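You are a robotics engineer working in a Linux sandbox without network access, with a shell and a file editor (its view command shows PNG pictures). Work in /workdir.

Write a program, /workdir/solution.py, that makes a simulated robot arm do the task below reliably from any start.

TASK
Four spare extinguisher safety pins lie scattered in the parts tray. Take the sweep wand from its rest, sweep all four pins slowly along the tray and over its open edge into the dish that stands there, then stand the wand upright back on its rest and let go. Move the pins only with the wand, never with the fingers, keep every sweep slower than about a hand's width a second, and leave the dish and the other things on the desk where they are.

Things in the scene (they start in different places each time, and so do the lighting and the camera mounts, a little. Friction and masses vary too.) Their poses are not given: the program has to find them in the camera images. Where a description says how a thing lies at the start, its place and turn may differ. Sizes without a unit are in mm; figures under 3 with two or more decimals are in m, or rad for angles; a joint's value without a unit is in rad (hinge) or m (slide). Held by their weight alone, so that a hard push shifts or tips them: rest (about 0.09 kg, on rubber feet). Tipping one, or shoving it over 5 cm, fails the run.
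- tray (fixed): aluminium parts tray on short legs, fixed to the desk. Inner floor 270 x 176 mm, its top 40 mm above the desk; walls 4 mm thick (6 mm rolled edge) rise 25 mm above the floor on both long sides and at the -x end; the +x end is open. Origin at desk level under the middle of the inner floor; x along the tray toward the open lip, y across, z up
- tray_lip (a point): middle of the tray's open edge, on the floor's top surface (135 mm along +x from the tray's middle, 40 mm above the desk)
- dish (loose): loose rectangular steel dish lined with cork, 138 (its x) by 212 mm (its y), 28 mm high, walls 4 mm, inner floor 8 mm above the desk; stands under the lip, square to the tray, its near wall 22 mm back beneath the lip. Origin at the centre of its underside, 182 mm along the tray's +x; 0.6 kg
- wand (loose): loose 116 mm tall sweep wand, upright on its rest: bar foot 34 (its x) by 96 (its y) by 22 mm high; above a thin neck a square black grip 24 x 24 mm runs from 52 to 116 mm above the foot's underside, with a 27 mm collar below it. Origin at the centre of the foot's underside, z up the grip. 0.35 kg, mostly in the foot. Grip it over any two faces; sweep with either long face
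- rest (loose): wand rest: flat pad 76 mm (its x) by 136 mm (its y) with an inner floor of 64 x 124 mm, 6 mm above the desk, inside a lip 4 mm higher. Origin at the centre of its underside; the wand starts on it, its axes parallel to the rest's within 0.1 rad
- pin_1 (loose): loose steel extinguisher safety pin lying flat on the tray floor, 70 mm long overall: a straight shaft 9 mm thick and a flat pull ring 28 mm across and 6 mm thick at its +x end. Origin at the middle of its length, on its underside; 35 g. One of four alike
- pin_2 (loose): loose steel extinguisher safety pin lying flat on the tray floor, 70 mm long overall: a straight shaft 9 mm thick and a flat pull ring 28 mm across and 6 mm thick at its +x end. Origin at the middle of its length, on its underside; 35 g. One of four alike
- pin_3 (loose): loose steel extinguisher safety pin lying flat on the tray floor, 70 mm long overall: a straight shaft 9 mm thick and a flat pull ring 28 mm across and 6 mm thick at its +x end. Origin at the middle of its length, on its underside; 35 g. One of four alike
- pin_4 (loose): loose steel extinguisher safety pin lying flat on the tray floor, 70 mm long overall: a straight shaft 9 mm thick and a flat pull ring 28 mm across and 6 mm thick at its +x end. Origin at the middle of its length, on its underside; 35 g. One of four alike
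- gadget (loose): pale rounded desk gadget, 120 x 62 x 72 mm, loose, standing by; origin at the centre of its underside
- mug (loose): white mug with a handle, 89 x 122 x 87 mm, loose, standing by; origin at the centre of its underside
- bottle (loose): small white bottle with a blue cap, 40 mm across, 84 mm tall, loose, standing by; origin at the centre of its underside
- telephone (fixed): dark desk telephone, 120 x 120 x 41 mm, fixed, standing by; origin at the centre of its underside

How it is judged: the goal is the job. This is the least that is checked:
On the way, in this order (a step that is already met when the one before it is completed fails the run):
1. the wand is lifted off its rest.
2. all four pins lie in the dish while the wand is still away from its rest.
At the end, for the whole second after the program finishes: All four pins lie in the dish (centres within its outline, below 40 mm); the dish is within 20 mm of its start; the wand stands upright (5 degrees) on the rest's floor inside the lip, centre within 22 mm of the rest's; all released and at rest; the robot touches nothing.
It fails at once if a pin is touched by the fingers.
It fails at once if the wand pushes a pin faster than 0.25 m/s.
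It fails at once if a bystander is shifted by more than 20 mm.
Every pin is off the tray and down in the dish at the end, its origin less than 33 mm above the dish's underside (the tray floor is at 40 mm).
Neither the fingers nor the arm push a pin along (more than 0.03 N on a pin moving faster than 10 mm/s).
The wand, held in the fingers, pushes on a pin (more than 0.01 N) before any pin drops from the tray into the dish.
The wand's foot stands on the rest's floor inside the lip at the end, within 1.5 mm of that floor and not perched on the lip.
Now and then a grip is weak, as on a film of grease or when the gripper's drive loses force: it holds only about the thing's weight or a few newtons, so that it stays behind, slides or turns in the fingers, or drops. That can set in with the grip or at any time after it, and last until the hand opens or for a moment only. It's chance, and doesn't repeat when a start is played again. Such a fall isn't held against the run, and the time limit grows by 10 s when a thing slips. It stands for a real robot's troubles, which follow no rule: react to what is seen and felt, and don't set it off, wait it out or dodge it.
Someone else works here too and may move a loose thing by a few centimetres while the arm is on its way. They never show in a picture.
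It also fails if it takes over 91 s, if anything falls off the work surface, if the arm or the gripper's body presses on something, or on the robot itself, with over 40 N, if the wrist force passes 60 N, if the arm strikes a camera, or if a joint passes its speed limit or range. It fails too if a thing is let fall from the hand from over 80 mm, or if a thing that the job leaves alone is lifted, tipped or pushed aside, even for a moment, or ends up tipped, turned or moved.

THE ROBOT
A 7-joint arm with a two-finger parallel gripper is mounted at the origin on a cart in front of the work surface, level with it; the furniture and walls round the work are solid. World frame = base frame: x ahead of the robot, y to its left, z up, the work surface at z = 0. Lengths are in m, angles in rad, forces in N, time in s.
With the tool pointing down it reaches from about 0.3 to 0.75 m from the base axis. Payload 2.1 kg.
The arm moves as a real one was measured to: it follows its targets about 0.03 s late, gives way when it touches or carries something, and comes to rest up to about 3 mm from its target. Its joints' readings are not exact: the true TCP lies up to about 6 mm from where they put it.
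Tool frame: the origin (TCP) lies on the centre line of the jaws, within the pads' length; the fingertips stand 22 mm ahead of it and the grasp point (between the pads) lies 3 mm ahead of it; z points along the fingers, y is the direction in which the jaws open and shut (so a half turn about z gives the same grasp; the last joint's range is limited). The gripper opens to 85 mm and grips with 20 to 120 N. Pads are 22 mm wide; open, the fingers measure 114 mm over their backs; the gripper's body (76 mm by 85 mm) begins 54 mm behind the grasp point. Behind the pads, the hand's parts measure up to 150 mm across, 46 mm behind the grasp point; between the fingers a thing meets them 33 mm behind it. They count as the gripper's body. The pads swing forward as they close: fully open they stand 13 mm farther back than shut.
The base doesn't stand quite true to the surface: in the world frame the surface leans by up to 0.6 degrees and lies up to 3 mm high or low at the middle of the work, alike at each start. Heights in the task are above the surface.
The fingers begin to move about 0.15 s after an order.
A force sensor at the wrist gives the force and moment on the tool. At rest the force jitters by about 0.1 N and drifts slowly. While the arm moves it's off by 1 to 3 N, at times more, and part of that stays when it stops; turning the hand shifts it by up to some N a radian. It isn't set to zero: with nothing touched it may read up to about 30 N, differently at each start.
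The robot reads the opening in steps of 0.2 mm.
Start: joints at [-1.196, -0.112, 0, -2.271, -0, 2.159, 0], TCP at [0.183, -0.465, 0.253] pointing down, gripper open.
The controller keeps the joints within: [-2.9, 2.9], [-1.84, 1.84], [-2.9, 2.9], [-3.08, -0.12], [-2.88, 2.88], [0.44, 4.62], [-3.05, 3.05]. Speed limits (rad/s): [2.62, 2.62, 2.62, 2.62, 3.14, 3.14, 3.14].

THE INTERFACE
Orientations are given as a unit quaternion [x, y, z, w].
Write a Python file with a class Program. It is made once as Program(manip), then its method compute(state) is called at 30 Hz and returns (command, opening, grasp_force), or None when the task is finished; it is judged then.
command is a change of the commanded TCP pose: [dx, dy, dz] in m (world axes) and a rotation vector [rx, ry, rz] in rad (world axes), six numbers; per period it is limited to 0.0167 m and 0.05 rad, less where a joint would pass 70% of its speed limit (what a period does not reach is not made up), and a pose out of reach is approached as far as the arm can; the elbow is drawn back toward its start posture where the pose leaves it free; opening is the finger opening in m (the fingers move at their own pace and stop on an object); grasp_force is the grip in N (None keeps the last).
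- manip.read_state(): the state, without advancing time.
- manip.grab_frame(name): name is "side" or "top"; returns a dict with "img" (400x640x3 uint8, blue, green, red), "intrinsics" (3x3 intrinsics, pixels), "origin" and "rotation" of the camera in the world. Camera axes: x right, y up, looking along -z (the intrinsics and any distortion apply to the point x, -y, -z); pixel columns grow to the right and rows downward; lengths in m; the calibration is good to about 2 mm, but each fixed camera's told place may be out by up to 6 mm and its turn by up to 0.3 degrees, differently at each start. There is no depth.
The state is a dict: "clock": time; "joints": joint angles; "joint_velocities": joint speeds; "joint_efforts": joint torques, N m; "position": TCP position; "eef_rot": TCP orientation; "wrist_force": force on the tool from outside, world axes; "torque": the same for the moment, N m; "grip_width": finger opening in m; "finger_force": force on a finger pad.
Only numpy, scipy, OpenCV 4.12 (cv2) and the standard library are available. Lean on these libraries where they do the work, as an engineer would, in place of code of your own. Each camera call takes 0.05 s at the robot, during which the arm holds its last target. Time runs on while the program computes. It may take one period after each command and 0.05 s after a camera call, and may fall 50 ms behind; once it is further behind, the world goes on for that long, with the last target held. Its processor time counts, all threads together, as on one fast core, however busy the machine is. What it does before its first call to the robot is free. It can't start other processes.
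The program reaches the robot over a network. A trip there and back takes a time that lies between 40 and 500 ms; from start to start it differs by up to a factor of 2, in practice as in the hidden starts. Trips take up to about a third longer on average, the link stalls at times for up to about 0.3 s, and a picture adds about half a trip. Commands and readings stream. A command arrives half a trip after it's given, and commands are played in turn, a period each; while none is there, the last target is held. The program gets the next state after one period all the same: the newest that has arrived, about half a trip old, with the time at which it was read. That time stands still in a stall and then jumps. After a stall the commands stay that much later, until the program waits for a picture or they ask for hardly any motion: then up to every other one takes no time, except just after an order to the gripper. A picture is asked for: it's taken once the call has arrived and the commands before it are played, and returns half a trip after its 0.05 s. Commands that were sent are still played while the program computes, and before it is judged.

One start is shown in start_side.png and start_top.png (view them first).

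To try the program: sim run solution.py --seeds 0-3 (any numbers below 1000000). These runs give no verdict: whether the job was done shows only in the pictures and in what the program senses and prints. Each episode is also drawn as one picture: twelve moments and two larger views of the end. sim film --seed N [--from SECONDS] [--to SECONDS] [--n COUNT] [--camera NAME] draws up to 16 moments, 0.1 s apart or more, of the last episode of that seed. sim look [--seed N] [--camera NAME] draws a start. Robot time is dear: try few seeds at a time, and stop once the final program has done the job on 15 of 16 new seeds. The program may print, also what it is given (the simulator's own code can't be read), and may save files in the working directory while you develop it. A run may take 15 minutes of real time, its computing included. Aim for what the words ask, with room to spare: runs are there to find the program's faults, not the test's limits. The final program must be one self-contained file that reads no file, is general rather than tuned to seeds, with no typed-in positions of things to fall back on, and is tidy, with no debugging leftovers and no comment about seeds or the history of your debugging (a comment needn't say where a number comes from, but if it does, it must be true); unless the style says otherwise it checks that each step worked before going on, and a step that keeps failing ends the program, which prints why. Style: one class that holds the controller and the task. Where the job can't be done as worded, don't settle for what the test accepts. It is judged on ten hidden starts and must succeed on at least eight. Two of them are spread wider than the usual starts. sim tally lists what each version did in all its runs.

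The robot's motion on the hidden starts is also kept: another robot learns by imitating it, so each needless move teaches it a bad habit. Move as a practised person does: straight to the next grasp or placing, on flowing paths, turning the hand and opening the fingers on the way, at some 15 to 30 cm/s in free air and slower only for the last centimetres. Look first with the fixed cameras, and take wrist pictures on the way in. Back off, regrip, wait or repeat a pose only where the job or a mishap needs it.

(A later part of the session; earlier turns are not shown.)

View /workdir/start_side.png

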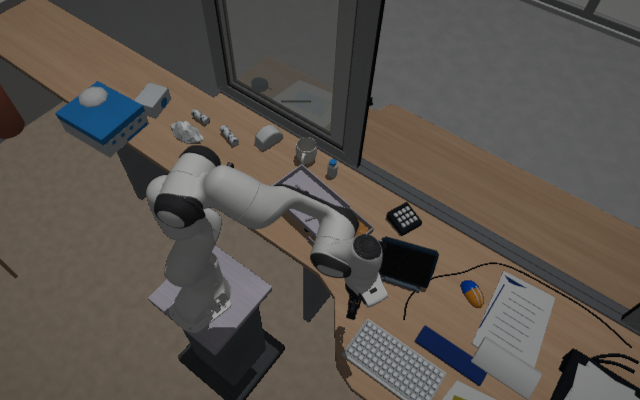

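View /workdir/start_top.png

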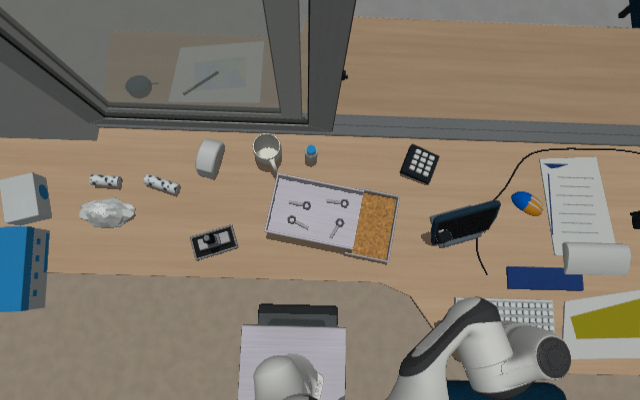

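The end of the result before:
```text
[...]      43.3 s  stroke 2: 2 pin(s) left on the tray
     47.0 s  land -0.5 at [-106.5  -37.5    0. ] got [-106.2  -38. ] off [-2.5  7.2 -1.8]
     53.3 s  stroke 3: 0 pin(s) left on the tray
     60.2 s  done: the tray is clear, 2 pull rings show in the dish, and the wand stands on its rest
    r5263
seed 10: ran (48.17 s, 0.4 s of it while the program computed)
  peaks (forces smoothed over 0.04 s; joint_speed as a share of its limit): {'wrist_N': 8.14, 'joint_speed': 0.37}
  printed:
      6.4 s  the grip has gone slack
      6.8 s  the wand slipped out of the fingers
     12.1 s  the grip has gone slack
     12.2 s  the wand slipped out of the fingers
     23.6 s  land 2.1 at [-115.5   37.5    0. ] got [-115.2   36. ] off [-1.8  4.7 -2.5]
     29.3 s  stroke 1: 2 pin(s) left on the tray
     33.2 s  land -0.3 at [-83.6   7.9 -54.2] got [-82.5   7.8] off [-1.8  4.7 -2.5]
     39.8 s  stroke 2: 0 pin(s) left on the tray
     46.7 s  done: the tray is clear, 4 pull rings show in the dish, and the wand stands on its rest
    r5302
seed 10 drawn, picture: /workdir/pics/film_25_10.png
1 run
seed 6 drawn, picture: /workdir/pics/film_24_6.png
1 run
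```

```bash
cd /workdir; cat > lg.py <<'E'
import pickle,sys,numpy as np
np.set_printoptions(precision=1,suppress=True,linewidth=200)
d=pickle.load(open(f'data/{sys.argv[1]}.pkl','rb'));a,b,n=map(float,sys.argv[2:5])
for i,(tag,st,pose,felt,foot,floor,cpu) in enumerate(d['log']):
    if a<st['clock']<b and i%n==0: print('%.2f'%st['clock'],tag[-32:],foot*1e3,'z%.1f'%(st['position'][2]*1e3),st['wrist_force'],'w%.1f f%.1f'%(st['grip_width']*1e3,st['finger_force']))
E
python3 lg.py r4711 5.1 6.4 2; echo; python3 lg.py r5263 22.2 32 5; echo; python3 lg.py r5302 11.2 12.4 2;echo; python3 lg.py r5471 13.8 15.2 3;python3 an.py r5471 r4711 r5263 r5302
```

View /workdir/m.png

```text
5.12 grasp_wand/lower/glide [-268.6   34.4] z113.7 [-2.3  1.9  4.1] w58.0 f0.0
5.19 sp_wand/close_fingers/hold_until [-268.7   34.5] z107.1 [-1.9  1.6  3.7] w58.0 f0.0
5.26 sp_wand/close_fingers/hold_until [-268.7   34.8] z102.5 [-1.7  2.1  2.7] w58.0 f0.0
5.33 sp_wand/close_fingers/hold_until [-268.4   35.5] z101.4 [-1.5  1.8  3.5] w58.0 f0.0
5.39 sp_wand/close_fingers/hold_until [-268.2   36.3] z102.4 [-1.9  1.7  3.6] w58.0 f0.0
5.46 sp_wand/close_fingers/hold_until [-268.6   36.8] z103.7 [-1.5  1.9  4.5] w51.0 f0.0
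5.53 sp_wand/close_fingers/hold_until [-268.9   36.8] z104.0 [-1.6  1.9  4.3] w41.1 f0.0
5.59 sp_wand/close_fingers/hold_until [-268.8   36.5] z103.5 [-1.7  2.   3.9] w31.0 f0.0
5.65 r_tray/make_stroke/rise_to/glide [-268.5   36.3] z103.3 [-8.9  0.3 20.5] w23.1 f83.3
5.72 r_tray/make_stroke/rise_to/glide [-268.5   35.9] z103.7 [-1.2  2.2  1. ] w22.8 f97.8
5.79 r_tray/make_stroke/rise_to/glide [-268.2   35.8] z103.5 [-1.   2.   2.5] w22.8 f98.0
5.86 r_tray/make_stroke/rise_to/glide [-268.3   35.8] z104.0 [-1.4  1.7 -0.2] w22.8 f97.9
5.92 r_tray/make_stroke/rise_to/glide [-268.6   36.3] z107.2 [-1.5  1.8 -0.3] w23.7 f30.2
5.99 r_tray/make_stroke/rise_to/glide [-268.7   37.2] z115.3 [-0.5  1.1  0.6] w23.7 f12.5
6.06 r_tray/make_stroke/rise_to/glide [-268.5   37.5] z128.5 [-2.5  0.8  1.7] w23.7 f8.1
6.12 regrip/carry_to/glide [-268.7   38.1] z145.4 [-1.5  1.3  3.6] w22.2 f0.0
6.19 urn_to_wand/survey/rise_to/glide [-268.7   38.2] z162.9 [-1.6  2.9  5.6] w11.5 f0.0
6.26 urn_to_wand/survey/rise_to/glide [-268.3   37.4] z176.8 [-2.   2.4  6.1] w1.1 f0.0
6.33 urn_to_wand/survey/rise_to/glide [-268.    37.1] z186.2 [-1.5  3.1  4.4] w0.0 f0.0
6.39 return_to_wand/survey/glide [-267.9   37.8] z193.5 [-1.6  2.   2.9] w0.0 f0.0

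22.22 grasp_wand/lower/glide [-19.   26.4] z156.7 [-8.6  5.3  0.1] w58.0 f0.0
22.38 sp_wand/close_fingers/hold_until [-19.3  28. ] z149.1 [-8.2  5.1  0.4] w58.0 f0.0
22.55 sp_wand/close_fingers/hold_until [-19.1  26.6] z145.4 [-8.9  5.8  2. ] w58.0 f0.0
22.71 sp_wand/close_fingers/hold_until [-19.1  27.4] z133.5 [-8.5  5.6 -1. ] w58.0 f0.0
22.88 sp_wand/close_fingers/hold_until [-19.5  29. ] z137.2 [-8.4  5.6  1.2] w51.0 f0.0
23.05 sp_wand/close_fingers/hold_until [-19.6  28.3] z137.2 [-8.5  4.5  2. ] w26.0 f0.4
23.22 from_rest/carry_to/rise_to/glide [-19.9  27.8] z137.3 [-8.5  4.8  2.2] w22.9 f98.6
23.38 from_rest/carry_to/rise_to/glide [-19.8  27.8] z137.2 [-8.6  4.6  0.7] w23.4 f54.9
23.54 ay/look_from_rest/carry_to/glide [-20.3  27.2] z139.4 [-8.8  4.7 -4.8] w23.4 f49.0
23.72 regrip/carry_to/glide [-20.6  28.7] z169.1 [-9.2  4.9 -2.6] w23.4 f48.9
23.88 regrip/carry_to/glide [-22.2  25.3] z195.1 [-8.7  4.5 -1.1] w23.4 f48.9
24.05 regrip/carry_to/glide [-35.5  16.8] z202.6 [-6.8  4.1 -3.5] w23.4 f48.9
24.21 regrip/carry_to/glide [-57.   -1.2] z207.3 [-9.   3.2 -1.8] w23.4 f48.9
24.38 regrip/carry_to/glide [-85.5 -24.4] z204.0 [-8.8  3.3 -2.2] w23.4 f48.9
24.55 regrip/carry_to/glide [-109.9  -44.3] z202.4 [-9.6  2.4 -2.1] w23.4 f48.9
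24.72 regrip/carry_to/glide [-135.2  -64.8] z201.2 [-10.3   1.9  -2.2] w23.4 f48.9
24.88 regrip/carry_to/glide [-161.   -85.1] z199.2 [-8.9  0.7 -3.1] w23.4 f48.9
25.05 regrip/set_down/glide [-186.6 -105.4] z197.8 [-9.3  0.7 -3.1] w23.4 f48.9
25.22 regrip/set_down/glide [-207.9 -122.3] z196.5 [-9.3  0.9 -3.1] w23.4 f48.9
25.38 regrip/set_down/glide [-220.1 -132. ] z195.5 [-8.8 -0.6 -2.1] w23.4 f48.9
25.55 regrip/set_down/lower/glide [-227. -139.] z186.7 [-8.9 -0.9 -0.8] w23.4 f48.9
25.72 regrip/set_down/lower/glide [-228.5 -140.9] z158.9 [-9.8 -0.7 -4. ] w23.4 f48.9
25.88 regrip/set_down/lower/glide [-225.  -136.4] z141.2 [-8.4 -1.1 -4.2] w23.4 f48.9
26.01 regrip/set_down/lower/glide [-225.8 -135.7] z141.9 [-9.  -0.7 -2.6] w23.4 f48.9
26.22 regrip/set_down/lower/glide [-225.  -137.6] z135.6 [-8.8 -0.7 -2. ] w23.4 f48.9
26.38 regrip/set_down/lower/glide [-225.1 -137. ] z120.8 [-9.2 -0.4 -4.5] w23.4 f48.9
26.55 regrip/set_down/lower/glide [-225.6 -136.4] z118.4 [-9.  -0.4 -1.9] w23.4 f48.9
26.72 regrip/set_down/lower/glide [-225.1 -137.2] z111.1 [-8.9 -0.4 -3.1] w23.4 f48.9
26.88 regrip/set_down/lower/glide [-225.3 -136.5] z107.4 [-8.8 -0.6 -2.8] w23.4 f48.9
27.04 regrip/set_down/lower/glide [-225.4 -136.7] z106.1 [-9.  -0.5 -2. ] w23.4 f48.9
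27.22 regrip/set_down/glide [-225.6 -136.5] z102.2 [-10.2  -1.7   1.8] w23.4 f49.3
27.38 regrip/open_fingers/hold_until [-225.8 -136.5] z101.6 [-11.6  -1.3   6.2] w23.4 f49.0
27.55 regrip/open_fingers/hold_until [-226.8 -135.7] z99.3 [-10.1   1.2   3.4] w22.9 f98.3
27.72 regrip/open_fingers/hold_until [-226.  -135.4] z100.0 [-9.  -0.8 -2.8] w22.9 f97.9
27.88 regrip/open_fingers/hold_until [-226.3 -134.9] z101.3 [-9.1 -0.6  0.7] w35.0 f0.0
28.05 regrip/close_fingers/hold_until [-226.4 -134.7] z102.1 [-9.  -0.6  0.8] w57.7 f0.0
28.20 regrip/close_fingers/hold_until [-226.3 -134.7] z102.1 [-8.9 -0.5  0.8] w58.0 f0.0
28.38 regrip/close_fingers/hold_until [-226.3 -134.7] z102.2 [-8.9 -0.5  0.8] w58.0 f0.0
28.55 regrip/close_fingers/hold_until [-226.3 -134.7] z102.3 [-8.9 -0.5  0.5] w41.1 f0.0
28.72 ay/look_from_rest/carry_to/glide [-226.4 -134.9] z102.8 [-9.  -0.5 -2.3] w22.9 f97.9
28.88 ay/look_from_rest/carry_to/glide [-226.1 -135.3] z102.5 [-9.2 -0.4 -0.3] w22.9 f98.1
29.04 ay/look_from_rest/carry_to/glide [-226.1 -135.2] z102.6 [-9.1 -0.4 -2.9] w22.9 f98.1
29.22 ay/look_from_rest/carry_to/glide [-225.5 -134.7] z114.7 [-8.6 -0.7 -5.7] w22.9 f98.0
29.38 clear_tray/look_from_rest/glide [-225.6 -133.4] z153.7 [-8.7 -0.2 -3.2] w22.9 f98.0
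30.20 clear_tray/make_stroke/glide [-224.5 -135.3] z194.8 [-9.1 -0.5 -2.9] w22.9 f98.0
30.38 clear_tray/make_stroke/glide [-224.2 -135.1] z194.8 [-9.9 -0.1 -2.6] w22.9 f98.0
30.55 clear_tray/make_stroke/glide [-216.2 -130.1] z194.8 [-10.3  -0.2  -2.4] w22.9 f97.9
30.72 clear_tray/make_stroke/glide [-198.6 -115.8] z195.0 [-9.9  1.7 -4.7] w22.9 f97.9
30.84 clear_tray/make_stroke/glide [-184.1 -104. ] z194.9 [-8.9  1.2 -3.6] w22.9 f97.9
31.05 clear_tray/make_stroke/glide [-165.8  -89.6] z194.9 [-9.5  2.3 -2.8] w22.9 f98.0
31.22 clear_tray/make_stroke/glide [-153.   -79.1] z195.7 [-10.1   4.7  -2.8] w22.9 f98.0
31.38 clear_tray/make_stroke/glide [-127.  -60.] z195.3 [-9.3  2.9 -3.5] w22.9 f98.0
31.55 corner/enter_tray/carry_to/glide [-111.8  -46.5] z195.6 [-10.2   3.8  -4.4] w22.9 f98.0
31.71 corner/enter_tray/carry_to/glide [-98.2 -36.5] z195.9 [-8.5  4.5 -3. ] w22.9 f98.0
31.87 corner/enter_tray/carry_to/glide [-91.6 -30.4] z195.9 [-8.5  5.  -2.4] w22.9 f98.0

11.22 sp_wand/close_fingers/hold_until [-333.7 -269.3] z100.6 [2.1 9.6 3.7] w58.0 f0.0
11.29 sp_wand/close_fingers/hold_until [-334.1 -269.1] z101.3 [2.2 9.3 4.6] w58.0 f0.0
11.36 sp_wand/close_fingers/hold_until [-334.8 -268.7] z102.7 [2.  9.2 5.3] w58.0 f0.0
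11.43 sp_wand/close_fingers/hold_until [-335.1 -268.6] z103.2 [2.1 9.5 5.1] w52.1 f0.0
11.49 sp_wand/close_fingers/hold_until [-334.8 -268.7] z103.0 [2.3 9.5 4.6] w42.3 f0.0
11.55 sp_wand/close_fingers/hold_until [-334.6 -268.7] z102.9 [2.2 9.6 4.6] w33.5 f0.0
11.62 r_tray/make_stroke/rise_to/glide [-333.2 -268.9] z102.8 [ 8.   6.9 -1. ] w23.1 f83.2
11.68 r_tray/make_stroke/rise_to/glide [-333.3 -268.5] z102.9 [ 1.8 10.   5.1] w22.9 f97.3
11.76 r_tray/make_stroke/rise_to/glide [-333.3 -268.5] z102.9 [2.  9.8 4.7] w22.9 f97.4
11.82 r_tray/make_stroke/rise_to/glide [-333.2 -268.7] z102.9 [ 3.  10.   1.8] w22.9 f99.5
11.89 r_tray/make_stroke/rise_to/glide [-333.1 -268.5] z104.1 [1.8 9.5 0.5] w23.6 f41.3
11.96 r_tray/make_stroke/rise_to/glide [-333.6 -267.8] z109.3 [2.  9.  1.4] w23.9 f11.9
12.03 r_tray/make_stroke/rise_to/glide [-333.8 -267.7] z120.3 [2.3 9.2 2.1] w23.9 f8.2
12.09 regrip/carry_to/glide [-334.4 -267.5] z136.2 [2.2 9.8 3.6] w23.9 f4.4
12.15 regrip/carry_to/glide [-334.8 -267.1] z151.9 [3.8 9.2 5.6] w18.1 f0.0
12.22 urn_to_wand/survey/rise_to/glide [-335.  -267.8] z169.8 [2.9 8.2 6.8] w6.0 f0.0
12.29 urn_to_wand/survey/rise_to/glide [-334.6 -268.9] z181.1 [2.1 7.7 5.8] w0.2 f0.0
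12.36 return_to_wand/survey/glide [-335.3 -270.5] z188.4 [3.1 9.  4.9] w0.0 f0.0

13.88 ear_tray/make_stroke/sweep/sweep [-71.9 -37.5] z137.7 [ 0.1 -2.7 -1. ] w22.8 f97.7
13.97 ear_tray/make_stroke/sweep/sweep [-65.6 -37.5] z137.8 [ 0.1 -3.4 -1.4] w22.8 f97.5
14.08 ear_tray/make_stroke/sweep/sweep [-62.7 -37.8] z137.9 [ 0.4 -3.1 -1.4] w22.8 f97.6
14.18 ear_tray/make_stroke/sweep/sweep [-61.8 -38. ] z137.9 [ 0.8 -2.3 -1.1] w22.8 f97.7
14.28 ear_tray/make_stroke/sweep/sweep [-57.2 -38.1] z137.9 [ 0.5 -1.8 -1.4] w22.8 f97.6
14.38 ear_tray/make_stroke/sweep/sweep [-49.4 -37.8] z137.9 [ 0.7 -2.5 -2.1] w22.8 f97.6
14.48 ear_tray/make_stroke/sweep/sweep [-41.6 -37.6] z138.0 [-0.5 -3.7 -2.4] w22.8 f97.5
14.57 ear_tray/make_stroke/sweep/sweep [-37.9 -37.8] z138.1 [ 0.1 -3.5 -2.4] w22.8 f97.5
14.67 ear_tray/make_stroke/sweep/sweep [-36.7 -38.1] z138.1 [ 0.4 -2.6 -2.2] w22.8 f97.5
14.78 ear_tray/make_stroke/sweep/sweep [-33.5 -38.3] z138.1 [ 0.6 -1.9 -2.1] w22.8 f97.6
14.88 ear_tray/make_stroke/sweep/sweep [-27. -38.] z138.1 [ 0.6 -2.3 -1.4] w22.8 f97.6
14.97 ear_tray/make_stroke/sweep/sweep [-18.6 -37.7] z138.2 [-0.  -4.2 -1.8] w22.8 f97.5
15.08 ear_tray/make_stroke/sweep/sweep [-12.8 -37.9] z138.3 [ 0.2 -3.9 -1.8] w22.8 f97.5
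15.18 ear_tray/make_stroke/sweep/sweep [-11.5 -38.1] z138.3 [ 0.6 -2.7 -2.4] w22.8 f97.6
Traceback (most recent call last):
  File "/workdir/an.py", line 26, in <module>
    cv2.polylines(im,[np.array([px(*q[:2]) for q in p.place(path[j],np.array([(i*.017,j*.048,0) for i,j in((1,1),(1,-1),(-1,-1),(-1,1))]))])],True,(0,0,255) if j==0 else (200,200,200))
                                                            ~~~~^^^
IndexError: index 25 is out of bounds for axis 0 with size 25
```

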